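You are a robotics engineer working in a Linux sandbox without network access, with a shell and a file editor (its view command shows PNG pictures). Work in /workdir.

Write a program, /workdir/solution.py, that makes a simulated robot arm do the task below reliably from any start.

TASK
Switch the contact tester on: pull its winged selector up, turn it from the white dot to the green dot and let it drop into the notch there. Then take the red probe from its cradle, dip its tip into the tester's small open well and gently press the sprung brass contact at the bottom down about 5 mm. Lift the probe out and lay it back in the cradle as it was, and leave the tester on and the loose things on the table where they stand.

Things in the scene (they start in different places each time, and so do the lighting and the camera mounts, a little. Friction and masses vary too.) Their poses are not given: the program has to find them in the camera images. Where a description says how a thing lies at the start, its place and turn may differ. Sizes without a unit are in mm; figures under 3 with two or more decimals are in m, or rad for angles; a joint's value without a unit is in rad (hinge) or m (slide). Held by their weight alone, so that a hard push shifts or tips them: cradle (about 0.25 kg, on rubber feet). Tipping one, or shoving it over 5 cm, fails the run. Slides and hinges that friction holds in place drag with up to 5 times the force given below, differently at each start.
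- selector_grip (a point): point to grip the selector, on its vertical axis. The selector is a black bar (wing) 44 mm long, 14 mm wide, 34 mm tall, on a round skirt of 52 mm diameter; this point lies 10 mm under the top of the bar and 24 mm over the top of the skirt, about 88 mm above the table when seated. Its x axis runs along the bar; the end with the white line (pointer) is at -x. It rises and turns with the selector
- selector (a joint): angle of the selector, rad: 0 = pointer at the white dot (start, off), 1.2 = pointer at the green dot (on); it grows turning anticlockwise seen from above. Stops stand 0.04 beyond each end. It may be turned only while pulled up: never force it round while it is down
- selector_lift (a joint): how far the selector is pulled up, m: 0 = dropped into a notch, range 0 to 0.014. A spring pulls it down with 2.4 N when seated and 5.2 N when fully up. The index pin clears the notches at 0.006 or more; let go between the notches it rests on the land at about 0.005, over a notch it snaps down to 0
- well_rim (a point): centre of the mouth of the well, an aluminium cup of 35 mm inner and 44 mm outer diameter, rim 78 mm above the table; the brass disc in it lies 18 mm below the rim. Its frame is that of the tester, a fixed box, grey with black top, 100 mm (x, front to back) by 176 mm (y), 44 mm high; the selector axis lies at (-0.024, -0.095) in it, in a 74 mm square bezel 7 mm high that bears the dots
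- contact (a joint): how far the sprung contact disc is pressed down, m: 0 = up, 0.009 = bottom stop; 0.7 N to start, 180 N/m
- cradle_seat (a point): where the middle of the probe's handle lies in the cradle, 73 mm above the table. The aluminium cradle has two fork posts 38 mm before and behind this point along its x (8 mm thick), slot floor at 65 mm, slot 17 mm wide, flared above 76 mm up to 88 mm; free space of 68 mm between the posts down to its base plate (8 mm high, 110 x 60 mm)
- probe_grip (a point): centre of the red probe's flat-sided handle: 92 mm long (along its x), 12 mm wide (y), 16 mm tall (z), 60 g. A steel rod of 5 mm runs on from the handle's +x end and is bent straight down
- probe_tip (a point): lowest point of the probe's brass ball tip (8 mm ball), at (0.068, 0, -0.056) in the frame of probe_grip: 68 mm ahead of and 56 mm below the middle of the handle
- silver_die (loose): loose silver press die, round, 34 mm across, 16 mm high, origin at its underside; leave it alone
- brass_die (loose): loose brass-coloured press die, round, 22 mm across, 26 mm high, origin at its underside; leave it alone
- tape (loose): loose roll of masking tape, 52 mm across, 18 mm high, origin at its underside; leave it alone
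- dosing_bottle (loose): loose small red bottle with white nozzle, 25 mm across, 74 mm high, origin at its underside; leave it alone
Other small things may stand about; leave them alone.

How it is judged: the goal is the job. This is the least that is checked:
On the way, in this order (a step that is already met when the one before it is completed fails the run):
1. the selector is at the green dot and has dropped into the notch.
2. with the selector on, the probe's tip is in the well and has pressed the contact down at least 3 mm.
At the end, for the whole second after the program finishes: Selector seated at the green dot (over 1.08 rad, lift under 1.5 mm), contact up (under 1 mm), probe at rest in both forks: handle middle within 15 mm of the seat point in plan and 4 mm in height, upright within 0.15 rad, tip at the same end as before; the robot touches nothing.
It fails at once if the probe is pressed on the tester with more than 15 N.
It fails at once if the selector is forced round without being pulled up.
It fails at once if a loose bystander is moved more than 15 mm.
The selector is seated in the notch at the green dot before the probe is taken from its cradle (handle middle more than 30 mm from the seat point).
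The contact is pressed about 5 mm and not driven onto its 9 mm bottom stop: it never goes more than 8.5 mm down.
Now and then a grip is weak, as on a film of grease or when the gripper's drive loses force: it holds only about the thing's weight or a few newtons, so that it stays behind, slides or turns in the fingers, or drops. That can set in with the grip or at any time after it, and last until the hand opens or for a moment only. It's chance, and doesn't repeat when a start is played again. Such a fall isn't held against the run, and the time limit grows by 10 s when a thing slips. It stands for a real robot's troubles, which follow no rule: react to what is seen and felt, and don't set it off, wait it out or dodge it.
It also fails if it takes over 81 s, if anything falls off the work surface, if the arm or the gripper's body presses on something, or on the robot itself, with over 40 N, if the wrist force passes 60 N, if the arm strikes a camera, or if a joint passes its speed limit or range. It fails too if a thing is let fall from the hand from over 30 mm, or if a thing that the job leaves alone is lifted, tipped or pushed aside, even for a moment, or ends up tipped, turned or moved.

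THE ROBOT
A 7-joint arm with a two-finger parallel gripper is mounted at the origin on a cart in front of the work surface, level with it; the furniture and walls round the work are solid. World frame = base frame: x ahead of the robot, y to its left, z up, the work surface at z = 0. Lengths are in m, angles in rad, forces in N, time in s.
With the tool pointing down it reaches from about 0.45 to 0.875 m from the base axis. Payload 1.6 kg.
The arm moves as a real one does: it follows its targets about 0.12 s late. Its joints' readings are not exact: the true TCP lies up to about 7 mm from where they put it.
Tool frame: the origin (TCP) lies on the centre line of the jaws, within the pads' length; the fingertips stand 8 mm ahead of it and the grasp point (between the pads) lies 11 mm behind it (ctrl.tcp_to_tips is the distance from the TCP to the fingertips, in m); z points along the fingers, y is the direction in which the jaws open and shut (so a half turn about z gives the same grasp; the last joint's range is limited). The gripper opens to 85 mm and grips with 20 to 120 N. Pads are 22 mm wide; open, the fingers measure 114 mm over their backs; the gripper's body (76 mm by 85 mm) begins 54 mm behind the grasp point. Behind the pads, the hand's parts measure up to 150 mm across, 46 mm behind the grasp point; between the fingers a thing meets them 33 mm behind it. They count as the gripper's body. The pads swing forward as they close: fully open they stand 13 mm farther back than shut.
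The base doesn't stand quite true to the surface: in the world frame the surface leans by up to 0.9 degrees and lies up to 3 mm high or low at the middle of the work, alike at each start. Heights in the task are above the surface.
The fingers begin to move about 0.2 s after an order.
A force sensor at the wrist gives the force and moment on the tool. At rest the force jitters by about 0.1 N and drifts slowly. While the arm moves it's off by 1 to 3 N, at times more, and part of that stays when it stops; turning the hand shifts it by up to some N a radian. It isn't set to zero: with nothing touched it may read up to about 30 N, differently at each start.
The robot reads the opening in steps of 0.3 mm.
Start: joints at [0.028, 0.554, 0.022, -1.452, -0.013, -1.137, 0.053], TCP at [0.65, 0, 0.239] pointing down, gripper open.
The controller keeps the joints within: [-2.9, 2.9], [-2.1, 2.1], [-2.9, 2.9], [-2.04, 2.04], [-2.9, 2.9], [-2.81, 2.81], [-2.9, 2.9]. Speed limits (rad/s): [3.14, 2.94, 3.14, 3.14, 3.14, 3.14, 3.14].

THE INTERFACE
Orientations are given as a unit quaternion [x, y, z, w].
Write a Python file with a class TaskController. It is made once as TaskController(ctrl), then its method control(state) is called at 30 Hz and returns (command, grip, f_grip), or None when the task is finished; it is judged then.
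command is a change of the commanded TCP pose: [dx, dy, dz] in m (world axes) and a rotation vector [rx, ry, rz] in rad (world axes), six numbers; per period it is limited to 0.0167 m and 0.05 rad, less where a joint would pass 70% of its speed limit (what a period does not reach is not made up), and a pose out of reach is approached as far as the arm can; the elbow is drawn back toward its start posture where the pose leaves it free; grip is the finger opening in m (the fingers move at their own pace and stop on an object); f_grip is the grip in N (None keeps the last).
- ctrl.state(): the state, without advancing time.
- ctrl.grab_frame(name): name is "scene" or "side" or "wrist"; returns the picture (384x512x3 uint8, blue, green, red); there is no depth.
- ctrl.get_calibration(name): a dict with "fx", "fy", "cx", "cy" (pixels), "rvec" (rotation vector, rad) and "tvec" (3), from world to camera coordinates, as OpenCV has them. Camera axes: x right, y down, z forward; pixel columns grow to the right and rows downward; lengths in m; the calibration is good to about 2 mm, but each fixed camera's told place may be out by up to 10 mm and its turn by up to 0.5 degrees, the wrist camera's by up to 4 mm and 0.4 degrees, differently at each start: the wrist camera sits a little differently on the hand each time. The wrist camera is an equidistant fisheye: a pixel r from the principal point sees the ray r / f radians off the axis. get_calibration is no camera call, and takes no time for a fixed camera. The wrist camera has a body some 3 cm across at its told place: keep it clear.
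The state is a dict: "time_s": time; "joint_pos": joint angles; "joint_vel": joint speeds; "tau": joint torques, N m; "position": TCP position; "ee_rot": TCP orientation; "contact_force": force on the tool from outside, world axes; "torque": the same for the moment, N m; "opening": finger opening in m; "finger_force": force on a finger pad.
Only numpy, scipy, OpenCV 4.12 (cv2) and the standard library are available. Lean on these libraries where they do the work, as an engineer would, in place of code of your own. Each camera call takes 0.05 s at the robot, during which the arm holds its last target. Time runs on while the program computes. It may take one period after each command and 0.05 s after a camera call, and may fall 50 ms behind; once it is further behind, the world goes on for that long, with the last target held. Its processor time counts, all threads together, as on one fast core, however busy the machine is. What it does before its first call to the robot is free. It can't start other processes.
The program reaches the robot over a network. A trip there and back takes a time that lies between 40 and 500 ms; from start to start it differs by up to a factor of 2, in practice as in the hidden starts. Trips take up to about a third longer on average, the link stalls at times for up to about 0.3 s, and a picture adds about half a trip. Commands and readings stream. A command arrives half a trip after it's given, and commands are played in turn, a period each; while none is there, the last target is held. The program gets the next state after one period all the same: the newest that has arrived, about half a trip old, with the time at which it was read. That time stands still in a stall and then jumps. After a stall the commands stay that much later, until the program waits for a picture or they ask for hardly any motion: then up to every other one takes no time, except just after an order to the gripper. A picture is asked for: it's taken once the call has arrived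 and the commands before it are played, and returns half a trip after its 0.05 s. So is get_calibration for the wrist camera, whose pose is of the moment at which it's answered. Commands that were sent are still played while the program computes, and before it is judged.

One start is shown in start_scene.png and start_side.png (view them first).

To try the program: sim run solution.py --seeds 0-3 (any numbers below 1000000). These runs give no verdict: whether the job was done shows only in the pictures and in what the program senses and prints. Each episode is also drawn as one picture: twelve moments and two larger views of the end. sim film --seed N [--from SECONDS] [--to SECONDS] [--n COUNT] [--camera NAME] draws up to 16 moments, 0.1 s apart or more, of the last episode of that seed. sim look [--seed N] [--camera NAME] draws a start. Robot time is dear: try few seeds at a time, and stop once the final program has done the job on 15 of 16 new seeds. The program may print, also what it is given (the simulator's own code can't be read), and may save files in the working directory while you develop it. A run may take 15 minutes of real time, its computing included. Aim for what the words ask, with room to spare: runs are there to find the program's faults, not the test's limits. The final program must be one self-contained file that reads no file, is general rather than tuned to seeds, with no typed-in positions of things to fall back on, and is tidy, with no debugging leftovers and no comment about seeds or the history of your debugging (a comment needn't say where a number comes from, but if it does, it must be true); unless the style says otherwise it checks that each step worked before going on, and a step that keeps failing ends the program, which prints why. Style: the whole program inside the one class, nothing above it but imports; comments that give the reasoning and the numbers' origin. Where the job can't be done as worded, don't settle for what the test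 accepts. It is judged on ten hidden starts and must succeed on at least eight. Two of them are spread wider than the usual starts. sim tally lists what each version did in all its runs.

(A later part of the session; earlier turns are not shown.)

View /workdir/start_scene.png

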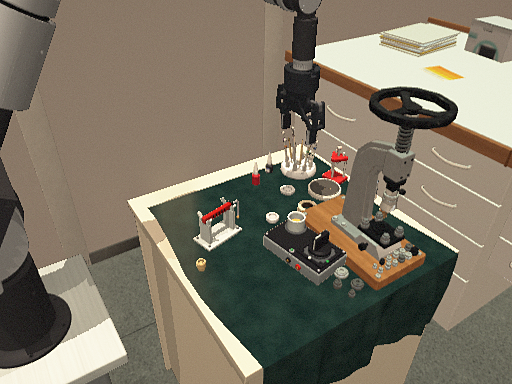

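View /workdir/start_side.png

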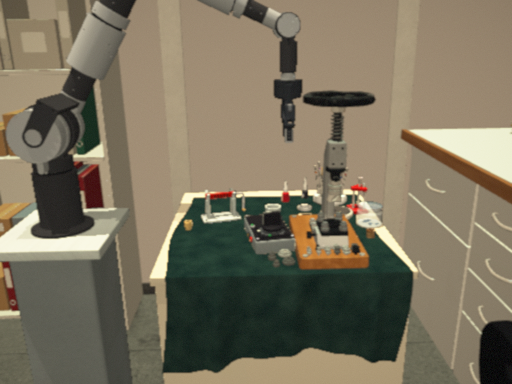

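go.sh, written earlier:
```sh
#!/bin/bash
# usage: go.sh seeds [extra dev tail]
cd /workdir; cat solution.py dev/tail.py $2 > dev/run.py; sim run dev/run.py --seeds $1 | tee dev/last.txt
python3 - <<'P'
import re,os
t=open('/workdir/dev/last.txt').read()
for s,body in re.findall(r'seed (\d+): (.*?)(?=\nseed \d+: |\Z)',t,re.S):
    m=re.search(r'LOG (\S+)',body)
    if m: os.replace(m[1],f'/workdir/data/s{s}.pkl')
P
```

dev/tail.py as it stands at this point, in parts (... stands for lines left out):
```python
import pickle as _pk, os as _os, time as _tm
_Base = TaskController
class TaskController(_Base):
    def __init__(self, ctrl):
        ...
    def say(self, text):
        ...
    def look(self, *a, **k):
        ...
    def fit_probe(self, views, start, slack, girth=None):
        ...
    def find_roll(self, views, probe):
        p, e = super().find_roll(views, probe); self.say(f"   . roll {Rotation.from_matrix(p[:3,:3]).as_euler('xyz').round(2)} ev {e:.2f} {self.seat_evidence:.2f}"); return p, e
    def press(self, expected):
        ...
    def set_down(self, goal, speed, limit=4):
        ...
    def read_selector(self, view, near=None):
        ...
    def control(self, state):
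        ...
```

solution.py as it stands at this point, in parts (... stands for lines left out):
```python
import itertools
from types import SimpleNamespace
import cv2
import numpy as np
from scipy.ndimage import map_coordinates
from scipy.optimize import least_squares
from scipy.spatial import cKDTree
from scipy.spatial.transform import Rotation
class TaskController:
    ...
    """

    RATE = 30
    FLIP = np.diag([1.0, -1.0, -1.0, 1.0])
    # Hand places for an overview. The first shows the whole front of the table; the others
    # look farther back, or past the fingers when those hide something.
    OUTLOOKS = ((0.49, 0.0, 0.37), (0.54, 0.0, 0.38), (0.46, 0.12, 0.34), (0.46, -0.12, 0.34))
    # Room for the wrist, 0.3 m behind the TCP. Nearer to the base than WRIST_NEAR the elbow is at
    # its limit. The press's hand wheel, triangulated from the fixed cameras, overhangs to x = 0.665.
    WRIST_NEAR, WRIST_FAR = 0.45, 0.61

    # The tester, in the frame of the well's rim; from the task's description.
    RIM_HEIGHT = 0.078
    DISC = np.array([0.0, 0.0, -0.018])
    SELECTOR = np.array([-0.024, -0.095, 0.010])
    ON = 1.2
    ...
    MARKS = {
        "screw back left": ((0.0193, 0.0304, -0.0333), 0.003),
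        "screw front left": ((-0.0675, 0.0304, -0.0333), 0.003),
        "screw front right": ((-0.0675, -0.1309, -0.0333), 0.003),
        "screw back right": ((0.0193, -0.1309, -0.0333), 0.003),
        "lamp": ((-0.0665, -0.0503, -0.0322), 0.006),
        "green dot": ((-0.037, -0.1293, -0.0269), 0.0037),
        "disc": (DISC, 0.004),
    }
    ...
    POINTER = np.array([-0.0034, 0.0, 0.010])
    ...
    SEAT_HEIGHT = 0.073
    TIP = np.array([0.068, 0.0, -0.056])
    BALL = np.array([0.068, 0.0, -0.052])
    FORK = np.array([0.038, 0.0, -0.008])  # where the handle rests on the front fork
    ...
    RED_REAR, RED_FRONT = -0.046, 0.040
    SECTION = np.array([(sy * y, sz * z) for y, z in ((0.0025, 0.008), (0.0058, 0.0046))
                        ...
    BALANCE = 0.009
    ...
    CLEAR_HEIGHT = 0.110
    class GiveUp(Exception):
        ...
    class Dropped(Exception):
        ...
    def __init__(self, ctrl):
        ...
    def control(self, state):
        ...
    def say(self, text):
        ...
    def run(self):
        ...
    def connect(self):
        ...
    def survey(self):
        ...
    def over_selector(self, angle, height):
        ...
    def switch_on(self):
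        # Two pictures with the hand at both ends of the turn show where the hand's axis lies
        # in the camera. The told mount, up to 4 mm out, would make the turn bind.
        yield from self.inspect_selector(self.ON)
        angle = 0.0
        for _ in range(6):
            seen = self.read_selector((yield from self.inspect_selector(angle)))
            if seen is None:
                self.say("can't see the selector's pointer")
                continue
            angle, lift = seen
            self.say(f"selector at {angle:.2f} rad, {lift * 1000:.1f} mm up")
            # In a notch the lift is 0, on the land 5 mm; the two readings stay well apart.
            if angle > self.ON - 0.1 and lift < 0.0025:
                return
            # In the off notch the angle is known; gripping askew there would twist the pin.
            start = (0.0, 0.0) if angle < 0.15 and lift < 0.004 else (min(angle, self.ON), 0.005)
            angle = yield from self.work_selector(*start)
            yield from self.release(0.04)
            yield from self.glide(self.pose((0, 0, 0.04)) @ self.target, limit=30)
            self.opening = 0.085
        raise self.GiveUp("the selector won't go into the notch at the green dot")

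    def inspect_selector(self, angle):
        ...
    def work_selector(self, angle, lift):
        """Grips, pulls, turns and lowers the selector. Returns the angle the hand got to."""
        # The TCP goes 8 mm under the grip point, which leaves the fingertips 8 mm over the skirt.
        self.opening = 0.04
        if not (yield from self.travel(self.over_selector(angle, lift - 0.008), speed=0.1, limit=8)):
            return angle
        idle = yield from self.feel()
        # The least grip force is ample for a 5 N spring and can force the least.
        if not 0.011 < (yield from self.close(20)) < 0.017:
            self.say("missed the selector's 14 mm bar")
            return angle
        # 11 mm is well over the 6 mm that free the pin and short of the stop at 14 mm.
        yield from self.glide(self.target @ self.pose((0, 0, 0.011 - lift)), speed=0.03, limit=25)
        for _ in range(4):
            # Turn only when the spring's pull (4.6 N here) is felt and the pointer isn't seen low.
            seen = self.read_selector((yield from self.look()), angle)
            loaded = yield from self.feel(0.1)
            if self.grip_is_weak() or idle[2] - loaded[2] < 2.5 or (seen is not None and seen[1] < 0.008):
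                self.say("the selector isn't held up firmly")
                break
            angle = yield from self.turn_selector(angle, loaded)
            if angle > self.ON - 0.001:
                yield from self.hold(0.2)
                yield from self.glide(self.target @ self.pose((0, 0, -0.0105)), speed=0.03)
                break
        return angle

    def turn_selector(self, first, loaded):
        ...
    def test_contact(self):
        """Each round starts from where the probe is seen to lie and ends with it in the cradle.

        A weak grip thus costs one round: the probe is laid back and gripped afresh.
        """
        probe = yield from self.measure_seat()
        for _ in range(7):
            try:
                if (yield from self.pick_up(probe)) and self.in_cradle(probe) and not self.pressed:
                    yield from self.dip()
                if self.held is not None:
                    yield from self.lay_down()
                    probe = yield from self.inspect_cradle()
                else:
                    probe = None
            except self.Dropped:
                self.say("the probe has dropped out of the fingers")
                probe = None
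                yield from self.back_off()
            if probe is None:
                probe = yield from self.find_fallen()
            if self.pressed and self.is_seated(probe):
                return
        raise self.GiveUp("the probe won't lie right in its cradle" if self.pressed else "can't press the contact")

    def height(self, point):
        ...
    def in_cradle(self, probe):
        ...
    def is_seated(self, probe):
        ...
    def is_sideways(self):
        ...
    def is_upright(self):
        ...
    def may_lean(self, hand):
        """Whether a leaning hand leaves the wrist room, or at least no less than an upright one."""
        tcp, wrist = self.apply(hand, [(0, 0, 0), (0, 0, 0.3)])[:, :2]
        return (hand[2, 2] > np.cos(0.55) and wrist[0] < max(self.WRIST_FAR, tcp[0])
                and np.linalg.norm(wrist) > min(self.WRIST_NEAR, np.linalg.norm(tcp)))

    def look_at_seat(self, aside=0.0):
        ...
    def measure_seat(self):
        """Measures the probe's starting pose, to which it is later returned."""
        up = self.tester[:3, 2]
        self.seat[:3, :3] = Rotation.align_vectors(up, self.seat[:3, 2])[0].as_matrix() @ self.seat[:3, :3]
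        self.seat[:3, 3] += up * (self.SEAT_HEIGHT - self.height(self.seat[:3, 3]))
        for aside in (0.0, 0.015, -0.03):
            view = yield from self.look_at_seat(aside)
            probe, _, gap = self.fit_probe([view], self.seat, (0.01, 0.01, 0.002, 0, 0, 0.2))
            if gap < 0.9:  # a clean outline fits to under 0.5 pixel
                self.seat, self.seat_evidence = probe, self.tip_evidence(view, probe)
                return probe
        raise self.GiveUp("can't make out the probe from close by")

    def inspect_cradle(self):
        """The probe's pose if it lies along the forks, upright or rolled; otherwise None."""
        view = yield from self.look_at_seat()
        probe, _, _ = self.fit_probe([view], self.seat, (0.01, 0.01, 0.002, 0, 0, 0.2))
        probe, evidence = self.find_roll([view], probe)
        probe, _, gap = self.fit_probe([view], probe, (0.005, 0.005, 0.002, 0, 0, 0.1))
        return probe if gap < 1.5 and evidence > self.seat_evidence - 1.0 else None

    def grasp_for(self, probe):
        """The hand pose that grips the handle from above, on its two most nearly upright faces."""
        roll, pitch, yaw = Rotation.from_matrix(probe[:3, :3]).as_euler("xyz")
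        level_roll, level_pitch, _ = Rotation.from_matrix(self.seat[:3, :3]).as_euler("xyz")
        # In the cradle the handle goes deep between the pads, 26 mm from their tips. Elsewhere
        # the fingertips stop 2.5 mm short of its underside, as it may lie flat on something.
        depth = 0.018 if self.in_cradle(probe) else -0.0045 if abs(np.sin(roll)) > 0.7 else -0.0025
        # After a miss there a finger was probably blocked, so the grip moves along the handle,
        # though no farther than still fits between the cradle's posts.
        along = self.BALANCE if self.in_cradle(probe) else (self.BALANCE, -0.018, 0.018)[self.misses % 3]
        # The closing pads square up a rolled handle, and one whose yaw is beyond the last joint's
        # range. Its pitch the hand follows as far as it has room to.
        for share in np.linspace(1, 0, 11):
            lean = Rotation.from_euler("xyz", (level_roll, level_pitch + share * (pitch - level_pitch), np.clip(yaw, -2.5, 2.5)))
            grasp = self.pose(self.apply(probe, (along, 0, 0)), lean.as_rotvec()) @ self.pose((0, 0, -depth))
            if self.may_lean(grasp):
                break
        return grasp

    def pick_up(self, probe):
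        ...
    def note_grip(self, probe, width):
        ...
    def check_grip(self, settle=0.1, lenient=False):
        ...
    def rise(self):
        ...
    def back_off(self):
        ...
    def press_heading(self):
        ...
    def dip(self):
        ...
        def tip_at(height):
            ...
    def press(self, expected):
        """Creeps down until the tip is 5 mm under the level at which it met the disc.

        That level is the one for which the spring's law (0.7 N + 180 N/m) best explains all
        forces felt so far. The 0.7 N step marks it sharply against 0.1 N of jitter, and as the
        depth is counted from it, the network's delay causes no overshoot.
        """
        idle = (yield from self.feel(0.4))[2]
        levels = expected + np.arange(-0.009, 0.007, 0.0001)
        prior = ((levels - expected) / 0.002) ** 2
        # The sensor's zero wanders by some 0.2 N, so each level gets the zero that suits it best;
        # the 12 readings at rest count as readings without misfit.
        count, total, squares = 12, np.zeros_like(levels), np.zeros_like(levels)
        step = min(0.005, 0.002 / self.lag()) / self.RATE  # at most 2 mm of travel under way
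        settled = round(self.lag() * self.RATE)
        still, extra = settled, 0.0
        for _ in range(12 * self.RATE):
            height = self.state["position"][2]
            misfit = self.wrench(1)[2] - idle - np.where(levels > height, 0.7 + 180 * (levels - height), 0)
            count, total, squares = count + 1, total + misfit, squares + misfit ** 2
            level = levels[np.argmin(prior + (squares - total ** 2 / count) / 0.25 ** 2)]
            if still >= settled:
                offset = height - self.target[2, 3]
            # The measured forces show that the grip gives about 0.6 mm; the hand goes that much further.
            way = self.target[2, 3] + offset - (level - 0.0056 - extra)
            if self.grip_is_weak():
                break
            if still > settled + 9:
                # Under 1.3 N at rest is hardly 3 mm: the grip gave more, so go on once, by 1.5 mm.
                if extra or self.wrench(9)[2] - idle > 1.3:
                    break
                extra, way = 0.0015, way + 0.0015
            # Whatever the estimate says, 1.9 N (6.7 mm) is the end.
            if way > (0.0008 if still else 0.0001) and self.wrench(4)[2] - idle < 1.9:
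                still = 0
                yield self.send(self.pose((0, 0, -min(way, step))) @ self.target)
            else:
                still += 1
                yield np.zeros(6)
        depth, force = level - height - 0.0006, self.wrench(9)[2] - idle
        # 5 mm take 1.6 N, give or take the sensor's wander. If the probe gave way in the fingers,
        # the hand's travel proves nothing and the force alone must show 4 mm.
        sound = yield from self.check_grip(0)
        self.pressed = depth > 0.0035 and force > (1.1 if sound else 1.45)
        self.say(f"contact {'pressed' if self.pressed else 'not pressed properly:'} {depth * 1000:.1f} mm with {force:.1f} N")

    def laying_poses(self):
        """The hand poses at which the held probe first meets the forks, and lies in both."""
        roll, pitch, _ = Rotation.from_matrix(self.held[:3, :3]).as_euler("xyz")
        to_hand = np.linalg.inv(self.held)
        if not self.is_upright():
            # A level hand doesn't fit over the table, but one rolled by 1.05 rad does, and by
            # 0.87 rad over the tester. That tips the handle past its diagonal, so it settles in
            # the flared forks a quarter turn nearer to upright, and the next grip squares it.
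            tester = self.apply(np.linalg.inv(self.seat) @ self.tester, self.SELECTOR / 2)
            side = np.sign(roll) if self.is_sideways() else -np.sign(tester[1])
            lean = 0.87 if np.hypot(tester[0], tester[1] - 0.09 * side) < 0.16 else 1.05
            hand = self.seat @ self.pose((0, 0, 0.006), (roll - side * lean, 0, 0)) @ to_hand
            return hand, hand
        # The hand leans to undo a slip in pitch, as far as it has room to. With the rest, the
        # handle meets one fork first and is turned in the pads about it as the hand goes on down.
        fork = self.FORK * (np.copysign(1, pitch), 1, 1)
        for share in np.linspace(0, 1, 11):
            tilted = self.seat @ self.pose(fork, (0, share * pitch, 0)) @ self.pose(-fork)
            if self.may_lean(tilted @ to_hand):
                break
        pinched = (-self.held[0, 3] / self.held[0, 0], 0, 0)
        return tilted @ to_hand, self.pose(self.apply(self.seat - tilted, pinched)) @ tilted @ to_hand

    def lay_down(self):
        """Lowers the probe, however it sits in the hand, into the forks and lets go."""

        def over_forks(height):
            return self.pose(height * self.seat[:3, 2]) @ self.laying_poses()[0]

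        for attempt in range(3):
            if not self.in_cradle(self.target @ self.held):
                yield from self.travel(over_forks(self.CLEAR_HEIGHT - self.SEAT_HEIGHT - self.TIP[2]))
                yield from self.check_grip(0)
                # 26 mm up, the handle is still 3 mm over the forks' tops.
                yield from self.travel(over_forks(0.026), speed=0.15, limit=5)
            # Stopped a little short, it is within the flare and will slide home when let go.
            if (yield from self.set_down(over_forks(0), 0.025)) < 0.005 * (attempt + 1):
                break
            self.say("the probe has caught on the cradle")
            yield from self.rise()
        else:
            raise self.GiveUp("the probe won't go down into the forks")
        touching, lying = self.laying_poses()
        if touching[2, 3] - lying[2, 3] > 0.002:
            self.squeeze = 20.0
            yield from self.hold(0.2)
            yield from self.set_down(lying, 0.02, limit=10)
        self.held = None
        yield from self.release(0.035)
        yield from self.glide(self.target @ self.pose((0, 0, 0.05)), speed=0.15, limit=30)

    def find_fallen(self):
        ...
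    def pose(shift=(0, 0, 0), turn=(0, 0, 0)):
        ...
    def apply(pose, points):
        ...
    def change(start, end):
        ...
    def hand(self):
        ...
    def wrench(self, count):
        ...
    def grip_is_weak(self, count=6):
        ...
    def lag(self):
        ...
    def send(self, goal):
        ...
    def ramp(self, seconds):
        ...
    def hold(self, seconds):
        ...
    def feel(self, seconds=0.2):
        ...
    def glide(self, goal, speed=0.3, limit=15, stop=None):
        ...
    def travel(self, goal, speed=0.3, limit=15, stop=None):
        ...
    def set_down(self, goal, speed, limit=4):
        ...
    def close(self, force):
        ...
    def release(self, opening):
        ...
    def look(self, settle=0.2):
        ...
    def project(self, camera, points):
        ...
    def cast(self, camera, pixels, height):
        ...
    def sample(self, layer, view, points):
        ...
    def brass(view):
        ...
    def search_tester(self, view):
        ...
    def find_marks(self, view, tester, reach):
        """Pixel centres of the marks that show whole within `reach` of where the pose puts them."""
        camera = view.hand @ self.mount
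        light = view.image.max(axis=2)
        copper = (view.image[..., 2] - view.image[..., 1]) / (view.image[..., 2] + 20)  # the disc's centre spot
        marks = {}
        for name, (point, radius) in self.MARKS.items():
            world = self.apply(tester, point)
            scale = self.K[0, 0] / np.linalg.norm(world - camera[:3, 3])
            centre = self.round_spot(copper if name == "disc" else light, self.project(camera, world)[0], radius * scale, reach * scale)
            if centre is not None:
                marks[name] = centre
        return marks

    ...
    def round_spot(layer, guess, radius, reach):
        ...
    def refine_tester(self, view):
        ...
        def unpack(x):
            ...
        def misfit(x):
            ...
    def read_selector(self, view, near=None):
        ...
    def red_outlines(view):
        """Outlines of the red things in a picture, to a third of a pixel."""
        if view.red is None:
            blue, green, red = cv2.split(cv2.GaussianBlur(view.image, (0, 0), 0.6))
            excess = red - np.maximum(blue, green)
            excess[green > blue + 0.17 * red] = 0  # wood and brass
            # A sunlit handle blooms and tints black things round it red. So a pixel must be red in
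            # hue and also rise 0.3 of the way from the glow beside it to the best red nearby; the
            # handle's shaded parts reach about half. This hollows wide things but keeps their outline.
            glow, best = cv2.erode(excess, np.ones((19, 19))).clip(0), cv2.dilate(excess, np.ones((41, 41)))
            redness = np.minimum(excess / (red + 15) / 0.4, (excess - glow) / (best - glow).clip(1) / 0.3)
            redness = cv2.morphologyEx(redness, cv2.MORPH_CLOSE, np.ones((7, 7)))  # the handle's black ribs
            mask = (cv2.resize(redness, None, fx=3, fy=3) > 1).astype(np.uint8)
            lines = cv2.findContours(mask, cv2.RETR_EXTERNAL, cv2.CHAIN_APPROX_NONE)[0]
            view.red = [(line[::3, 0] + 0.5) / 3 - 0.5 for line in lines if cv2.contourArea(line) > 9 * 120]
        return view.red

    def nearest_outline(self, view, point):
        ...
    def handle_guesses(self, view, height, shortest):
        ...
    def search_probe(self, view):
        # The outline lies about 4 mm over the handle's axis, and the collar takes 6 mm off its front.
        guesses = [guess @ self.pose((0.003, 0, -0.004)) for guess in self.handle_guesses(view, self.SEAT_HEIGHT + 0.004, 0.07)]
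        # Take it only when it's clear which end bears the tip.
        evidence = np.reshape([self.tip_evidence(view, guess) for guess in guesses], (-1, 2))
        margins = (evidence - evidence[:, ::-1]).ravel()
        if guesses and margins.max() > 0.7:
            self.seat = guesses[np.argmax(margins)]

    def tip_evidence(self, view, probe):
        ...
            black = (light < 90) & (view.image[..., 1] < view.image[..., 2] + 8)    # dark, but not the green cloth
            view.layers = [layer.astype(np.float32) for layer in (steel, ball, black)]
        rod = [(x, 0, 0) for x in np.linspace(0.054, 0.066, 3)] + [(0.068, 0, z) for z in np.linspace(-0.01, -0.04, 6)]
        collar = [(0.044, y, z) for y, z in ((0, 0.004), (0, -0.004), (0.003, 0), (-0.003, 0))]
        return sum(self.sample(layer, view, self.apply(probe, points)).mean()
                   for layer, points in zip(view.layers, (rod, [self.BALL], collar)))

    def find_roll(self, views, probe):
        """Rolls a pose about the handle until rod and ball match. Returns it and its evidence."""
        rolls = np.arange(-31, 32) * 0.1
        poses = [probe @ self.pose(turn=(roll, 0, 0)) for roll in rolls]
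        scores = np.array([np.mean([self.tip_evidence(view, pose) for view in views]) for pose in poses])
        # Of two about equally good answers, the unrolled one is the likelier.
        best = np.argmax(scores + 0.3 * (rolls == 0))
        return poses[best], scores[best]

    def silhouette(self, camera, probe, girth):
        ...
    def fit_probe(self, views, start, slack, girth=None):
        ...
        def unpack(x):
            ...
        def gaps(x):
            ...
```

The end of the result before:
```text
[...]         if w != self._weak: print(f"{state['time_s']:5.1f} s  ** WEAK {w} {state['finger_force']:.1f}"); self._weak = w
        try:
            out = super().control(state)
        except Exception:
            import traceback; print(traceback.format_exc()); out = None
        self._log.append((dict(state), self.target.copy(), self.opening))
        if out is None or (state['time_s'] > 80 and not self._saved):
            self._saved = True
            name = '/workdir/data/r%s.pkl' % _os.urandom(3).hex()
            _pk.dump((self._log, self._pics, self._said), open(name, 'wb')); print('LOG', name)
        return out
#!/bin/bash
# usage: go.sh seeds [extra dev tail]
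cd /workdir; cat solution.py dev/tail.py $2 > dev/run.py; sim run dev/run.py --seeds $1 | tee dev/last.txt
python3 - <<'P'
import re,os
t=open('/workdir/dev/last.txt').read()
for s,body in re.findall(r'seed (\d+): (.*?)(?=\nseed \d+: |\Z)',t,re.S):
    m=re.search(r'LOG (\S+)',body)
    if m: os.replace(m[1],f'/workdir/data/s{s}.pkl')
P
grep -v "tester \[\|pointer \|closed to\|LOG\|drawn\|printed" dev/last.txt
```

```bash
cd /workdir && cat -n solution.py | sed -n '672,740p;898,960p'; cat dev/t7.py; echo ----; cat dev/t8.py; echo ---; cat dev/inj.py; echo ---; cat dev/inj2.py; ls data
```

```text
   672	
   673	    def release(self, opening):
   674	        self.opening = opening
   675	        for _ in range(2 * self.RATE):
   676	            yield np.zeros(6)
   677	            if self.state["opening"] > opening - 0.008:
   678	                return
   679	        raise self.GiveUp("the gripper won't open")
   680	
   681	    # ------------------------------------------------------------------------------- seeing
   682	
   683	    def look(self, settle=0.2):
   684	        yield from self.hold(settle)
   685	        image = self.ctrl.grab_frame("wrist").astype(np.float32)
   686	        self.state = self.ctrl.state()
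   687	        self.view = SimpleNamespace(image=image, hand=self.hand(), marks={}, red=None, layers=None)
   688	        return self.view
   689	
   690	    def project(self, camera, points):
   691	        """Pixels of points. OpenCV's fisheye model without distortion is the equidistant one."""
   692	        local = self.apply(np.linalg.inv(camera), points).reshape(-1, 1, 3)
   693	        return cv2.fisheye.projectPoints(local, np.zeros(3), np.zeros(3), self.K, np.zeros(4))[0].reshape(-1, 2)
   694	
   695	    def cast(self, camera, pixels, height):
   696	        """Points at which the pixels' rays meet a level plane."""
   697	        flat = cv2.fisheye.undistortPoints(np.array(pixels, float).reshape(-1, 1, 2), self.K, np.zeros(4))
   698	        rays = np.c_[flat.reshape(-1, 2), np.ones(len(flat))] @ camera[:3, :3].T
   699	        return camera[:3, 3] + rays * ((height - camera[2, 3]) / rays[:, 2:])
   700	
   701	    def sample(self, layer, view, points):
   702	        return map_coordinates(layer, self.project(view.hand @ self.mount, points).T[::-1], order=1)
   703	
   704	    @staticmethod
   705	    def brass(view):
   706	        """Mask of brass colour; by ratios, so that it holds in the arm's shadow too."""
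   707	        blue, green, red = cv2.split(view.image)
   708	        return ((blue < 0.6 * red) & (green > 0.55 * red) & (green < 1.05 * red) & (red > 60)).astype(np.float32)
   709	
   710	    def search_tester(self, view):
   711	        """Finds the tester at any place and turn from the pattern of bright spots on its black top."""
   712	        light = view.image.max(axis=2)
   713	        ground = cv2.morphologyEx(light, cv2.MORPH_OPEN, cv2.getStructuringElement(cv2.MORPH_ELLIPSE, (13, 13)))
   714	        peaks = cv2.GaussianBlur(light - ground, (0, 0), 1.2)
   715	        spots = np.argwhere((peaks == cv2.dilate(peaks, np.ones((7, 7)))) & (peaks > 30) & (ground < 130))[:, ::-1]
   716	        if len(spots) < 4:
   717	            return
   718	        # Places in plan are complex numbers here, so that a turn is a product.
   719	        model = np.array([point for name, (point, _) in self.MARKS.items() if name != "disc"])
   720	        plan = model[:, :2] @ [1, 1j]
   721	        seen = [self.cast(view.hand @ self.mount, spots, self.RIM_HEIGHT + z)[:, :2] @ [1, 1j] for z in model[:, 2]]
   722	        # Any two spots as far apart as two of the four screws propose a pose; all marks vote.
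   723	        turns, origins = [], []
   724	        for a, b in itertools.combinations(range(4), 2):
   725	            ratio = (seen[b][None, :] - seen[a][:, None]) / (plan[b] - plan[a])
   726	            i, j = np.nonzero(np.abs(np.abs(ratio) - 1) < 0.04)
   727	            turns.append(ratio[i, j] / np.abs(ratio[i, j]))
   728	            origins.append((seen[a][i] + seen[b][j] - turns[-1] * (plan[a] + plan[b])) / 2)
   729	        turns, origins = np.concatenate(turns), np.concatenate(origins)
   730	        score = np.zeros(len(turns))
   731	        for mark, points in zip(plan, seen):
   732	            due = origins + turns * mark
   733	            gap = cKDTree(np.c_[points.real, points.imag]).query(np.c_[due.real, due.imag])[0]
   734	            score += np.exp(-0.5 * (gap / 0.003) ** 2)
   735	        # The winner must also show brass in the well, a dark top and marks of the right size.
   736	        brass = cv2.blur(self.brass(view), (9, 9))
   737	        for k in np.argsort(-score)[:150]:
   738	            tester = self.pose((origins[k].real, origins[k].imag, self.RIM_HEIGHT), (0, 0, np.angle(turns[k])))
   739	            top = self.apply(tester, [(-0.05, y, -0.034) for y in np.linspace(-0.04, 0.01, 5)])
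   740	            if self.sample(brass, view, self.apply(tester, self.DISC))[0] > 0.3 and np.median(self.sample(light, view, top)) < 130:
   898	        return cv2.convexHull(self.project(camera, self.apply(probe, corners)).astype(np.float32))
   899	
   900	    def fit_probe(self, views, start, slack, girth=None):
   901	        """Fits the handle's silhouette to red outlines. Returns pose, girth and mean gap in pixels.
   902	
   903	        `slack` is the spread allowed along and about the probe's axes; 0 fixes one. Blur and light
   904	        change the apparent girth, so unless given it is fitted too and doesn't bias the distance.
   905	        """
   906	        sets = []
   907	        for view in views:
   908	            line, distance = self.nearest_outline(view, start[:3, 3])
   909	            if distance > 80:
   910	                continue
   911	            if self.held is not None:
   912	                # From the pads back, the finger on the camera's side hides that edge of the handle.
   913	                x, y, _ = self.cast(self.mount, line, self.held[2, 3] + 0.008).T
   914	                line = line[(x > 0.016) | ((x > -0.025) & (y * self.mount[1, 3] < 0))]
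   915	            if len(line) > 20:
   916	                sets.append((view.hand @ self.mount, line[::1 + len(line) // 120].tolist()))
   917	        if not sets:
   918	            return start, 1.0, np.inf
   919	        slack = np.r_[slack, 0.1 if girth is None else 0]
   920	        free = np.nonzero(slack)[0]
   921	        # The unknowns count in slacks from an origin of 10: SciPy's difference step is relative,
   922	        # and OpenCV's single precision needs a step that is not tiny.
   923	        origin = np.full(len(free), 10.0)
   924	
   925	        def unpack(x):
   926	            change = np.zeros(7)
   927	            change[free] = (x - origin) * slack[free]
   928	            return start @ self.pose(change[:3], change[3:6]), (girth or 1.0) + change[6]
   929	
   930	        def gaps(x):
   931	            hulls = [self.silhouette(camera, *unpack(x)) for camera, _ in sets]
   932	            return np.array([cv2.pointPolygonTest(hull, point, True) for hull, (_, line) in zip(hulls, sets) for point in line])
   933	
   934	        x = origin
   935	        for scale in (10.0, 0.7):  # first pull the ends in, then discount hidden parts
   936	            x = least_squares(lambda x: np.r_[0.7 * gaps(x), x - origin], x, diff_step=1e-3,
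   937	                              loss="soft_l1", f_scale=scale, ftol=1e-3, max_nfev=25).x
   938	        return *unpack(x), np.mean(np.minimum(np.abs(gaps(x)), 8))
from load import *
def mk(mode):
    def red_outlines(view):
        if view.red is None:
            blue, green, red = cv2.split(cv2.GaussianBlur(view.image,(0,0),.6))
            ex = red - np.maximum(blue, green)
            ex[green > blue + 0.17 * red] = 0
            if mode==0: r=ex/(red+15)
            elif mode==1: r=np.minimum(ex/(red+15), .4/.3*ex/(cv2.dilate(ex,np.ones((41,41))).clip(1)))
            elif mode==2:
                b=cv2.morphologyEx(ex,cv2.MORPH_OPEN,np.ones((51,51))).clip(0); r=(ex-b)/(red-b+15)
            elif mode==3: r=np.minimum(ex/(red+15), .4/.35*ex/(cv2.dilate(ex,np.ones((21,21))).clip(1)))
            elif mode==4:
                b=cv2.morphologyEx(ex,cv2.MORPH_OPEN,np.ones((51,51))).clip(0); r=np.minimum(ex/(red+15), .4/.3*(ex-b)/(cv2.dilate(ex-b,np.ones((31,31))).clip(1)))
            elif mode>=5:
                lo=cv2.erode(ex,np.ones((19,19))).clip(0); hi=cv2.dilate(ex,np.ones((41,41))); r=np.minimum(ex/(red+15)*.4/(.4,.3,.25)[mode-5], .4/(.3,.35,.35)[mode-5]*(ex-lo)/(hi-lo).clip(1))
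            r = cv2.morphologyEx(r, cv2.MORPH_CLOSE, np.ones((7, 7)))
            mask = (cv2.resize(r, None, fx=3, fy=3) > 0.4).astype(np.uint8)
            lines = cv2.findContours(mask, cv2.RETR_EXTERNAL, cv2.CHAIN_APPROX_NONE)[0]
            view.red = [(line[::3, 0] + 0.5) / 3 - 0.5 for line in lines if cv2.contourArea(line) > 9 * 120]
        return view.red
    return red_outlines
for mode in (5,6,7):
    rows=[];C=[]
    for s in (315,4,5,8,106,105,7,9,12):
        c,V,pics,log,said=load(s); c.red_outlines=mk(mode); c.say=lambda t:None
        ff={round(l[0]['time_s'],1):l[0]['finger_force'] for l in log}
        seqs=[];cur=[]
        for i,p in enumerate(pics):
            if .010<p['opening']<.012: cur.append(i)
            elif cur: seqs.append(cur); cur=[]
        q=max(seqs,key=len) if s!=7 else seqs[-1]
        if s==12: q=seqs[1][:4]
        k=q[0]-1; c.held=None; c.mount=pics[k]['mount']; p,g,gap=c.fit_probe([V[k]],pics[-1]['seat'],(0.01, 0.01, 0.002, 0, 0, 0.2)); C.append([*((p-pics[-1]['seat'])[:3,3]*1000),g,gap])
        h=np.linalg.inv(V[q[0]].hand)@p; c.held=c.pose(h[:3,3]*(1,0,1)); p,g,_=c.fit_probe([V[q[0]]],V[q[0]].hand@c.held,(0.003,0.002,0,0,0,0.02)); c.held=np.linalg.inv(V[q[0]].hand)@p
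        for i in q[1:]:
            p,_,gap=c.fit_probe([V[i]],V[i].hand@c.held,(0.004,0,0.01,0,0.2,0),g); h=np.linalg.inv(V[i].hand)@p; a,b=c.change(c.held,h)
            px=np.linalg.norm(np.subtract(*[c.project(c.mount,c.apply(T,(.04,0,0))) for T in(h,c.held)])); rows.append([np.linalg.norm(a)*1000,abs(b[1]),px,gap,s])
    R=np.array(rows); print(mode,'mean',R.mean(0)[:4],'max',R.max(0)[:4],R[R[:,:4].argmax(0),4],'106:',R[R[:,4]==106].max(0)[:4],'seat',np.mean(C,0),np.std(C,0),np.max(C,0))
----
from load import *
out=[]
for s in (315,4,105,106,5,18):
    c,V,pics,log,said=load(s); k=[k for k,p in enumerate(pics) if .045<p['opening']<.065][-1]; v=V[k]
    p,g,gap=c.fit_probe([v],c.seat,(0.01, 0.01, 0.002, 0, 0, 0.2))
    print(s,[round(float(c.tip_evidence(v,p@c.pose(turn=(r,0,0)))),2) for r in (0,.1,-.1,.2,-.2,.5,-.5,1.5,-1.5,3.1,-3)], 'rod',[c.sample(v.image[...,j],v,c.apply(p,(.058,0,0)))[0].round() for j in range(3)],'ball',[c.sample(v.image[...,j],v,c.apply(p,(.069,-.003,-.052)))[0].round() for j in range(3)])
    G=[g@c.pose((.003,0,-.004)) for g in c.handle_guesses(V[0],.077,.07)]; print('   survey',[round(float(c.tip_evidence(V[0],g)),2) for g in G])
    L=np.dstack(v.layers)*255
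    out.append(np.vstack([cv2.resize(x[60:200,190:290].astype(np.uint8),None,fx=3.3,fy=3.3) for x in (v.image,L)]))
cv2.imwrite('m.png',np.hstack(out))
---
_B2 = TaskController
class TaskController(_B2):
    _n = None; _done = False
    def dip(self):
        if not self._done: self._n = -(5 + _os.urandom(1)[0] % 150); self._done = True; self.say(f'INJECT in {-self._n}')
        yield from super().dip()
    def grip_is_weak(self, count=6):
        return False if self._n is not None and self._n < 30 else super().grip_is_weak(count)
    def control(self, state):
        out = super().control(state)
        if self._n is not None and out is not None:
            self._n += 1
            if 0 <= self._n < 4: out = (out[0], 0.016, out[2])
        return out
---
_B2 = TaskController
class TaskController(_B2):
    # fault injection: the selector is let slip mid-turn once; the probe is first gripped nose-up by 0.3 rad and laid back without leaning
    _g = 0; _n = None
    def turn_selector(self, first, loaded):
        if self._n is None: self._n = -18; self.say('INJECT selector slip')
        return (yield from super().turn_selector(first, loaded))
    def grasp_for(self, probe):
        g = super().grasp_for(probe); self._g += 1
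        return g @ self.pose((0,0,.018),(0,0.3,0)) @ self.pose((0,0,-.016)) if self._g == 1 else g
    def may_lean(self, hand): return self._g != 1 and super().may_lean(hand)
    def dip(self):
        if self._g > 1: yield from super().dip()
    def control(self, state):
        out = super().control(state)
        if self._n is not None and out is not None:
            self._n += 1
            if 0 <= self._n < 3: out = (out[0], 0.016, out[2])
        return out
rbca898.pkl
s0.pkl
s1.pkl
s10.pkl
s105.pkl
s106.pkl
s12.pkl
s14.pkl
s18.pkl
s3.pkl
s315.pkl
s4.pkl
s5.pkl
s7.pkl
s8.pkl
s9.pkl
survey0.pkl
survey1.pkl
```

```bash
cd /workdir && cp solution.py dev/solution_v3.py && cat dev/load.py && cd dev && python3 t8.py
```

```text
import pickle,sys; sys.path.insert(0,'.')
from solution import *
np.set_printoptions(precision=3,suppress=True,linewidth=200)
def load(s,k=-1):
    log,pics,said=pickle.load(open(f'data/s{s}.pkl','rb'))
    c=TaskController(None); c.state=log[0][0]
    for n in('K','mount','told_mount','tester','seat'): setattr(c,n,pics[k][n])
    V=[SimpleNamespace(image=p['image'].astype(np.float32),hand=p['hand'],red=None,layers=None,marks={}) for p in pics]
    return c,V,pics,log,said
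Traceback (most recent call last):
  File "/workdir/dev/t8.py", line 1, in <module>
    from load import *
  File "/workdir/dev/load.py", line 2, in <module>
    from solution import *
ModuleNotFoundError: No module named 'solution'
```

```bash
cd /workdir && python3 - <<'P'
s=open('solution.py').read()
def rep(a,b):
    global s
    assert s.count(a)==1,(s.count(a),a)
    s=s.replace(a,b)
rep("""                    yield from self.lay_down()
                    probe = yield from self.inspect_cradle()
""","""                    roll = yield from self.lay_down()
                    probe = yield from self.inspect_cradle(roll)
""")
rep("""            if gap < 0.9:  # a clean outline fits to under 0.5 pixel
""","""            if gap < 1.2:  # a true outline fits to 0.7 pixel even in glare
""")
rep('''    def inspect_cradle(self):
        """The probe's pose if it lies along the forks, upright or rolled; otherwise None."""
        view = yield from self.look_at_seat()
        probe, _, _ = self.fit_probe([view], self.seat, (0.01, 0.01, 0.002, 0, 0, 0.2))
        probe, evidence = self.find_roll([view], probe)
''','''    def inspect_cradle(self, roll):
        """The pose of the probe, let go at `roll`, if it lies along the forks; otherwise None."""
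        view = yield from self.look_at_seat()
        probe, _, _ = self.fit_probe([view], self.seat, (0.01, 0.01, 0.002, 0, 0, 0.2))
        # From straight above, rod up and rod down look alike. But the rod's weight can only have
        # turned the probe toward upright, so no other rolls are tried.
        probe, evidence = self.find_roll([view], probe, min(roll, 0) - 0.5, max(roll, 0) + 0.5)
''')
rep('''            lean = Rotation.from_euler("xyz", (level_roll, level_pitch + share * (pitch - level_pitch), np.clip(yaw, -2.5, 2.5)))
''','''            followed = level_pitch + share * (pitch - level_pitch)
            lean = Rotation.from_euler("xyz", (level_roll, followed, np.clip(yaw, -2.5, 2.5)))
''')
rep('''            side = np.sign(roll) if self.is_sideways() else -np.sign(tester[1])
            lean = 0.87 if np.hypot(tester[0], tester[1] - 0.09 * side) < 0.16 else 1.05
            hand = self.seat @ self.pose((0, 0, 0.006), (roll - side * lean, 0, 0)) @ to_hand
            return hand, hand
''','''            # Upside down it may be turned either way; a hand away from the tester is preferred.
            for side in [np.sign(roll)] if self.is_sideways() else np.array([-1, 1]) * np.sign(tester[1]):
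                lean = 0.87 if np.hypot(tester[0], tester[1] - 0.09 * side) < 0.16 else 1.05
                hand = self.seat @ self.pose((0, 0, 0.006), (roll - side * lean, 0, 0)) @ to_hand
                if self.apply(hand, self.WRIST)[0] < self.WRIST_FAR:
                    return hand, hand
            raise self.GiveUp("no room for the wrist to turn the probe upright")
''')
rep('''    # Room for the wrist, 0.3 m behind the TCP. Nearer to the base than WRIST_NEAR the elbow is at
    # its limit. The press's hand wheel, triangulated from the fixed cameras, overhangs to x = 0.665.
''','''    # The wrist in the hand frame, and its room. Nearer to the base than WRIST_NEAR the elbow is at
    # its limit. The press's hand wheel, triangulated from the fixed cameras, overhangs to x = 0.665.
    WRIST = (0.0, 0.0, 0.3)
''')
rep("[(0, 0, 0), (0, 0, 0.3)])[:, :2]","[(0, 0, 0), self.WRIST])[:, :2]")
rep('''        """Lowers the probe, however it sits in the hand, into the forks and lets go."""
''','''        """Lowers the probe, however it sits in the hand, into the forks. Returns its roll when let go."""
''')
rep('''            yield from self.set_down(lying, 0.02, limit=10)
        self.held = None
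        yield from self.release(0.035)
        yield from self.glide(self.target @ self.pose((0, 0, 0.05)), speed=0.15, limit=30)
''','''            yield from self.set_down(lying, 0.02, limit=10)
        laid, self.held = np.linalg.inv(self.seat) @ lying @ self.held, None
        yield from self.release(0.035)
        yield from self.glide(self.target @ self.pose((0, 0, 0.05)), speed=0.15, limit=30)
        return np.arctan2(laid[2, 1], laid[2, 2])
''')
rep('''    def find_roll(self, views, probe):
        """Rolls a pose about the handle until rod and ball match. Returns it and its evidence."""
        rolls = np.arange(-31, 32) * 0.1
''','''    def find_roll(self, views, probe, least=-np.pi, most=np.pi):
        """Rolls a pose about the handle until rod and ball match. Returns it and its evidence."""
        rolls = np.arange(round(least * 10), round(most * 10) + 1) / 10
''')
rep("rise 0.3 of the way","rise 0.35 of the way")
rep("(red + 15) / 0.4, (excess - glow) / (best - glow).clip(1) / 0.3)","(red + 15) / 0.3, (excess - glow) / (best - glow).clip(1) / 0.35)")
rep('''            if self.sample(brass, view, self.apply(tester, self.DISC))[0] > 0.3 and np.median(self.sample(light, view, top)) < 130:
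                if len(self.find_marks(view, tester, 0.005)) >= 4:
                    self.tester = tester
                    self.refine_tester(view)
                    return
''','''            if (self.sample(brass, view, self.apply(tester, self.DISC))[0] > 0.3
                    and np.median(self.sample(light, view, top)) < 130
                    and len(self.find_marks(view, tester, 0.005)) >= 4):
                self.tester = tester
                self.refine_tester(view)
                return
''')
rep('''            centre = self.round_spot(copper if name == "disc" else light, self.project(camera, world)[0], radius * scale, reach * scale)
''','''            layer = copper if name == "disc" else light
            centre = self.round_spot(layer, self.project(camera, world)[0], radius * scale, reach * scale)
''')
open('solution.py','w').write(s)
t=open('dev/tail.py').read()
t=t.replace("def find_roll(self, views, probe):","def find_roll(self, views, probe, *a):").replace("super().find_roll(views, probe)","super().find_roll(views, probe, *a)")
open('dev/tail.py','w').write(t)
P
awk 'length>125{print FILENAME": "FNR": "length}' solution.py; python3 -m pyflakes solution.py 2>/dev/null; python3 dev/t8.py; cat dev/t6.py; python3 dev/t6.py 315 0 1 3 4 5 7 8 9 10 12 14 18 105 106
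```

```text
solution.py: 482: 126
solution.py: 872: 128
solution.py: 942: 128
315 [2.62, 2.11, 2.35, 1.55, 1.27, 1.36, 1.28, 1.21, 2.55, 1.63, 2.4] rod [np.float32(165.0), np.float32(184.0), np.float32(198.0)] ball [np.float32(74.0), np.float32(125.0), np.float32(169.0)]
   survey [2.9, 0.0]
4 [2.14, 2.13, 1.81, 1.67, 1.63, 1.37, 1.43, 1.56, 0.78, 1.68, 2.12] rod [np.float32(251.0), np.float32(251.0), np.float32(254.0)] ball [np.float32(108.0), np.float32(168.0), np.float32(234.0)]
   survey [2.75, 0.04]
105 [2.26, 1.68, 2.0, 0.96, 0.81, 1.18, 0.86, 0.82, 0.71, 1.02, 2.16] rod [np.float32(254.0), np.float32(255.0), np.float32(255.0)] ball [np.float32(90.0), np.float32(215.0), np.float32(250.0)]
   survey [2.66, 0.24]
106 [3.0, 2.36, 2.75, 1.68, 1.55, 1.33, 1.33, 1.33, 2.33, 1.71, 2.97] rod [np.float32(198.0), np.float32(201.0), np.float32(207.0)] ball [np.float32(53.0), np.float32(91.0), np.float32(114.0)]
   survey [2.78, 0.0]
5 [2.95, 2.26, 2.65, 1.49, 1.46, 1.32, 1.32, 1.33, 1.33, 1.51, 2.92] rod [np.float32(228.0), np.float32(233.0), np.float32(232.0)] ball [np.float32(55.0), np.float32(139.0), np.float32(182.0)]
   survey [2.79, 0.07]
18 [2.96, 2.49, 2.56, 1.66, 1.47, 1.33, 1.33, 1.69, 1.33, 1.67, 2.69] rod [np.float32(93.0), np.float32(99.0), np.float32(99.0)] ball [np.float32(43.0), np.float32(83.0), np.float32(107.0)]
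   survey [0.81, 1.17, 2.8, 1.0]
from load import *
for s in map(int,sys.argv[1:]):
    c,V,pics,log,said=load(s); T,S=c.tester,c.seat; m=c.mount; c.tester=c.seat=None; c.mount=c.told_mount
    c.search_tester(V[0]); c.search_probe(V[0]); print(s,(c.tester-T)[:3,3]*1000,(c.seat-S)[:3,3]*1000); c.mount=m; c.tester=T
    i=[k for k,p in enumerate(pics) if .045<p['opening']<.065]
    for k in i:
        p,g,gap=c.fit_probe([V[k]],S,(0.01, 0.01, 0.002, 0, 0, 0.2)); print('  ',(p-S)[:3,3]*1000,round(g,2),round(gap,2),c.find_roll([V[k]],p)[1])
315 [-2.222 -0.495 -0.529] [-1.878 -1.453  0.075]
   [0.082 0.174 0.999] 0.97 0.59 2.697866
   [0.504 0.556 1.342] 0.96 0.61 2.6181808
0 [-4.005  0.352 -0.319] [-3.884 -0.333  1.223]
   [0.086 0.102 0.209] 1.0 0.3 2.803745
   [1.313 0.965 0.368] 1.01 0.34 2.857823
1 [-2.466  2.916 -1.492] [2.057 2.135 6.643]
   [ 4.556 -0.76   7.475] 0.97 0.26 2.950347
3 [-1.505  0.302 -2.73 ] [-2.323  0.554 -1.109]
   [ 0.16   0.021 -0.372] 0.99 0.35 3.0
4 [-1.259  0.632 -1.392] [-0.279  1.092  0.953]
   [ 0.233 -0.129  0.574] 0.98 0.19 2.0
   [ 1.046 -0.161  0.793] 0.98 0.27 2.1371007
5 [ 1.4   -1.783 -2.503] [ 2.239 -1.926  0.056]
   [-0.113  0.138  0.285] 0.94 0.49 2.96347
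   [ 0.054  0.253 -0.135] 0.95 0.46 2.9514866
7 [-2.664  0.127 -0.116] [-4.001 -0.436  0.421]
   [-0.085 -0.014 -0.054] 0.95 0.34 3.0
   [3.809 0.723 0.718] 0.95 0.36 3.0
   [0.251 0.229 0.143] 0.94 0.37 3.0
8 [-1.137  0.005 -1.895] [-3.988  0.916 -0.709]
   [-0.129  0.107  0.158] 0.96 0.22 2.75
   [0.293 0.23  0.129] 0.96 0.24 2.8942523
9 [ 0.492 -1.853 -1.846] [ 0.949 -1.084 -0.812]
   [0.196 0.017 0.434] 0.94 0.22 2.7958164
   [-1.501 -0.356 -4.758] 1.28 0.27 2.6953151
   [1.897 1.997 0.146] 0.94 0.21 2.9899344
   [1.909 0.383 0.147] 0.94 0.2 2.9943888
   [ 0.954 -0.124  0.087] 0.94 0.17 2.7856555
10 [-2.925  3.807 -1.479] [-4.118  4.891  2.124]
   [-0.215 -0.042  0.046] 0.98 0.33 2.9045782
   [ 2.848  0.505 -0.479] 1.37 0.42 2.75
   [ 1.891  2.709 -0.282] 0.97 0.31 2.8856792
   [ 0.337  0.528 -0.078] 0.97 0.33 3.0
12 [-0.656  0.958 -0.869] [-0.895  1.716 -2.163]
   [-0.341  0.121  0.148] 0.92 0.3 2.7782319
   [-0.439  0.306  0.069] 0.92 0.29 2.9512901
   [0. 0. 0.] 1.0 inf 0.24097024
   [0. 0. 0.] 1.0 inf 0.2907871
   [0. 0. 0.] 1.0 inf 0.46879834
14 [-3.508 -0.851 -0.934] [-1.311 -0.982 -0.614]
   [0.885 0.124 0.606] 0.98 0.31 2.8888888
   [1.958 0.15  0.9  ] 0.98 0.3 2.9276235
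18 [-3.732 -1.403 -0.016] [-1.501 -1.223 -0.881]
   [ 0.164  0.093 -0.174] 1.0 0.3 3.0
   [ 1.508  0.641 -1.016] 0.98 0.35 2.8888888
   [ 1.315  0.186 -1.258] 0.98 0.39 2.9644768
105 [-0.983 -3.134 -0.547] [ 0.274 -3.318 -0.538]
   [ 0.043 -0.105  0.506] 1.0 0.22 2.91954
   [0.346 0.461 0.141] 1.0 0.2 2.2711177
   [0.978 0.171 0.243] 1.0 0.21 2.2638094
106 [-1.114  0.276 -1.442] [ 0.399  0.323 -3.266]
   [0.072 0.159 0.106] 0.97 0.19 2.8979113
   [ 0.748 -0.355  0.404] 0.97 0.18 2.996211
```

```bash
cd /workdir && python3 - <<'P'
s=open('solution.py').read()
def rep(a,b):
    global s
    assert s.count(a)==1,(s.count(a),a)
    s=s.replace(a,b)
rep("""        # From straight above, rod up and rod down look alike. But the rod's weight can only have
        # turned the probe toward upright, so no other rolls are tried.
""","""        # From above, rod up and rod down look alike. But the rod's weight can only have turned the
        # probe toward upright, so only that range of rolls is tried, with a margin.
""")
rep('''        self.say(f"contact {'pressed' if self.pressed else 'not pressed properly:'} {depth * 1000:.1f} mm with {force:.1f} N")
''','''        outcome = "pressed" if self.pressed else "not pressed properly:"
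        self.say(f"contact {outcome} {depth * 1000:.1f} mm with {force:.1f} N")
''')
rep('''        guesses = [guess @ self.pose((0.003, 0, -0.004)) for guess in self.handle_guesses(view, self.SEAT_HEIGHT + 0.004, 0.07)]
''','''        to_middle = self.pose((0.003, 0, -0.004))
        guesses = [guess @ to_middle for guess in self.handle_guesses(view, self.SEAT_HEIGHT + 0.004, 0.07)]
''')
rep('''            return np.array([cv2.pointPolygonTest(hull, point, True) for hull, (_, line) in zip(hulls, sets) for point in line])
''','''            return np.array([cv2.pointPolygonTest(hull, point, True)
                             for hull, (_, line) in zip(hulls, sets) for point in line])
''')
open('solution.py','w').write(s)
P
python3 -c "import solution"; awk 'length>120' solution.py | wc -l; sim run solution.py --seeds 315,106 | grep -v "drawn\|printed"
```

```text
6
seed 315: ran (40.34 s, 0.08 s of it while the program computed)
  peaks (forces smoothed over 0.04 s; joint_speed as a share of its limit): {'wrist_N': 11.68, 'joint_speed': 0.48}
      6.0 s  selector at 0.08 rad, 2.0 mm up
     13.9 s  selector at 1.18 rad, 1.5 mm up
     29.1 s  contact pressed 5.0 mm with 1.6 N
     39.0 s  done: tester on, contact pressed, probe back in its cradle
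seed 106: ran (40.26 s, 0.08 s of it while the program computed)
  peaks (forces smoothed over 0.04 s; joint_speed as a share of its limit): {'wrist_N': 8.33, 'joint_speed': 0.5}
      6.6 s  selector at 0.04 rad, -1.0 mm up
     14.7 s  selector at 1.18 rad, 0.5 mm up
     29.2 s  contact pressed 4.9 mm with 1.7 N
     38.9 s  done: tester on, contact pressed, probe back in its cradle
2 run
```

```bash
cd /workdir && python3 - <<'P'
import pickle,glob
for f in sorted(glob.glob('data/s[0-9]*.pkl')):
    log,pics,said=pickle.load(open(f,'rb'))
    print(f,[t for _,t in said if t.startswith('selector at')])
P
ls /workdir /workdir/dev; grep -rh "selector at" /tmp/bash_jobs.*/*/stdout | grep -v "self.say" | grep "at 1\.[12]" | sed 's/.*rad, //' | awk '{print $1}' | sort -n | uniq -c;  echo; grep -rh "selector at" /tmp/bash_jobs.*/*/stdout | grep -v "self.say" | grep "at -\?0\.0" | sed 's/.*rad, //' | awk '{print $1}' | sort -n | uniq -c
```

```text
data/s0.pkl ['selector at 0.00 rad, 0.3 mm up', 'selector at 1.21 rad, 1.4 mm up']
data/s1.pkl ['selector at 0.00 rad, -0.2 mm up', 'selector at 1.20 rad, 1.5 mm up']
data/s10.pkl ['selector at 0.04 rad, 0.0 mm up', 'selector at 1.20 rad, 0.0 mm up']
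data/s105.pkl ['selector at 0.04 rad, -0.5 mm up', 'selector at 1.18 rad, -0.5 mm up']
data/s106.pkl ['selector at 0.04 rad, -1.0 mm up', 'selector at 1.18 rad, 0.5 mm up']
data/s12.pkl ['selector at 0.06 rad, -1.5 mm up', 'selector at 1.20 rad, 0.5 mm up']
data/s14.pkl ['selector at 0.01 rad, 0.8 mm up', 'selector at 1.20 rad, 1.4 mm up']
data/s18.pkl ['selector at 0.00 rad, 1.5 mm up', 'selector at 1.18 rad, 1.7 mm up']
data/s3.pkl ['selector at 0.04 rad, -1.0 mm up', 'selector at 1.18 rad, -0.5 mm up']
data/s315.pkl ['selector at 0.06 rad, 1.0 mm up', 'selector at 1.18 rad, 1.5 mm up']
data/s4.pkl ['selector at 0.04 rad, -1.0 mm up', 'selector at 1.20 rad, 0.0 mm up']
data/s5.pkl ['selector at 0.06 rad, 1.0 mm up', 'selector at 1.20 rad, 0.5 mm up']
data/s7.pkl ['selector at 0.02 rad, -1.5 mm up', 'selector at 0.52 rad, 3.5 mm up', 'selector at 1.20 rad, -1.0 mm up']
data/s8.pkl ['selector at 0.02 rad, -0.5 mm up', 'selector at 1.20 rad, -0.5 mm up']
data/s9.pkl ['selector at 0.04 rad, -2.0 mm up', 'selector at 1.20 rad, 0.0 mm up']
/workdir:
data
dev
f.sh
go.sh
m.png
pics
s.png
solution.py
start_scene.png
start_side.png
w.png

/workdir/dev:
ba.py
inj.py
inj2.py
k.py
last.txt
load.py
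p1.py
pr.py
run.py
short.py
show.py
solution_v3.py
survey.py
survey2.py
t1.py
t2.py
t3.py
t4.py
t5.py
t6.py
t7.py
t8.py
tail.py
tr.py
v1.py
v2.py
v2_solution.py
v3.py
z.py
      1 -1.0
      3 -0.5
      3 0.0
      3 0.5
      2 1.4
      2 1.5
      1 1.7

      1 -1.0
      3 -0.5
      3 0.0
      3 0.5
      2 1.4
      2 1.5
      1 1.7
```

```bash
cd /workdir && python3 - <<'P'
s=open('solution.py').read()
def rep(a,b):
    global s
    assert s.count(a)==1,(s.count(a),a)
    s=s.replace(a,b)
rep("""        angle = 0.0
        for _ in range(6):
""","""        angle, sank = 0.0, False
        for _ in range(6):
""")
rep("""            # In a notch the lift is 0, on the land 5 mm; the two readings stay well apart.
            if angle > self.ON - 0.1 and lift < 0.0025:
""","""            # In a notch the lift is 0, on the land 5 mm. The reading can be 2 mm out, so a selector
            # that was felt to sink all the way gets the benefit of the doubt.
            if angle > self.ON - 0.1 and lift < (0.004 if sank else 0.0025):
""")
rep("""            angle = yield from self.work_selector(*start)
""","""            angle, sank = yield from self.work_selector(*start)
""")
rep('''        """Grips, pulls, turns and lowers the selector. Returns the angle the hand got to."""
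''','''        """Grips, pulls, turns and lowers the selector. Returns the hand's angle, and if it sank freely."""
''')
rep("""speed=0.1, limit=8)):
            return angle
""","""speed=0.1, limit=8)):
            return angle, False
""")
rep("""14 mm bar")
            return angle
""","""14 mm bar")
            return angle, False
""")
rep("""                yield from self.hold(0.2)
                yield from self.glide(self.target @ self.pose((0, 0, -0.0105)), speed=0.03)
                break
        return angle
""","""                loaded = yield from self.feel()
                yield from self.glide(self.target @ self.pose((0, 0, -0.0105)), speed=0.03)
                yield from self.hold(self.lag())
                # On the way into the notch the spring eases by 2 N. On the land its whole pull
                # would be gone, and the pads' friction would push the hand up on top of that.
                return angle, (self.wrench(4) - loaded)[2] < 5 and not self.grip_is_weak()
        return angle, False
""")
open('solution.py','w').write(s)
P
cat dev/short.py; cat > dev/inj3.py <<'P'
_B2 = TaskController
class TaskController(_B2):
    def work_selector(self, angle, lift):
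        r = yield from super().work_selector(angle, lift)
        self.say(f"   . sank {r} dF {[round(float(w[2]-self.wrenches[-36][2]),1) for w in self.wrenches[-36::3]]}"); return r
    def test_contact(self):
        yield from self.hold(0.1)
P
./go.sh 315,18 dev/inj3.py
```

```text
_B2 = TaskController
class TaskController(_B2):
    def pick_up(self, probe):
        if self.state['time_s'] > 30: raise self.GiveUp('enough data')
        return (yield from super().pick_up(probe))
seed 315: ran (15.74 s, 0.08 s of it while the program computed)
  peaks (forces smoothed over 0.04 s; joint_speed as a share of its limit): {'wrist_N': 9.85, 'joint_speed': 0.48}
  printed:
      6.0 s     . sel [0.08  0.002] marks 6
      6.0 s  selector at 0.08 rad, 2.0 mm up
      9.2 s     . sel [0.08   0.0115] marks 0
     12.4 s     . sank (np.float64(1.2), True) dF [0.0, -0.7, -0.5, -0.6, -0.5, -0.2, 0.1, 0.1, 1.1, 1.5, 1.9, 1.9]
     14.2 s     . sel [1.18   0.0015] marks 4
     14.2 s  selector at 1.18 rad, 1.5 mm up
     14.3 s  done: tester on, contact pressed, probe back in its cradle
    LOG /workdir/data/r367537.pkl
seed 18: ran (16.27 s, 0.08 s of it while the program computed)
  peaks (forces smoothed over 0.04 s; joint_speed as a share of its limit): {'wrist_N': 8.73, 'joint_speed': 0.44}
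  printed:
      6.3 s     . sel [0.04  0.001] marks 7
      6.3 s  selector at 0.04 rad, 1.0 mm up
      9.6 s     . sel [0.04  0.011] marks 0
     12.8 s     . sank (np.float64(1.2), True) dF [0.0, 0.2, -0.6, -0.4, -0.5, -0.7, -0.2, 0.3, 0.6, 1.3, 1.4, 1.6]
     14.7 s     . sel [1.16 0.  ] marks 5
     14.7 s  selector at 1.16 rad, 0.0 mm up
     14.8 s  done: tester on, contact pressed, probe back in its cradle
    LOG /workdir/data/rf78c68.pkl
seed 18 drawn, picture: /workdir/pics/film_57_18.png
seed 315 drawn, picture: /workdir/pics/film_57_315.png
2 run
```

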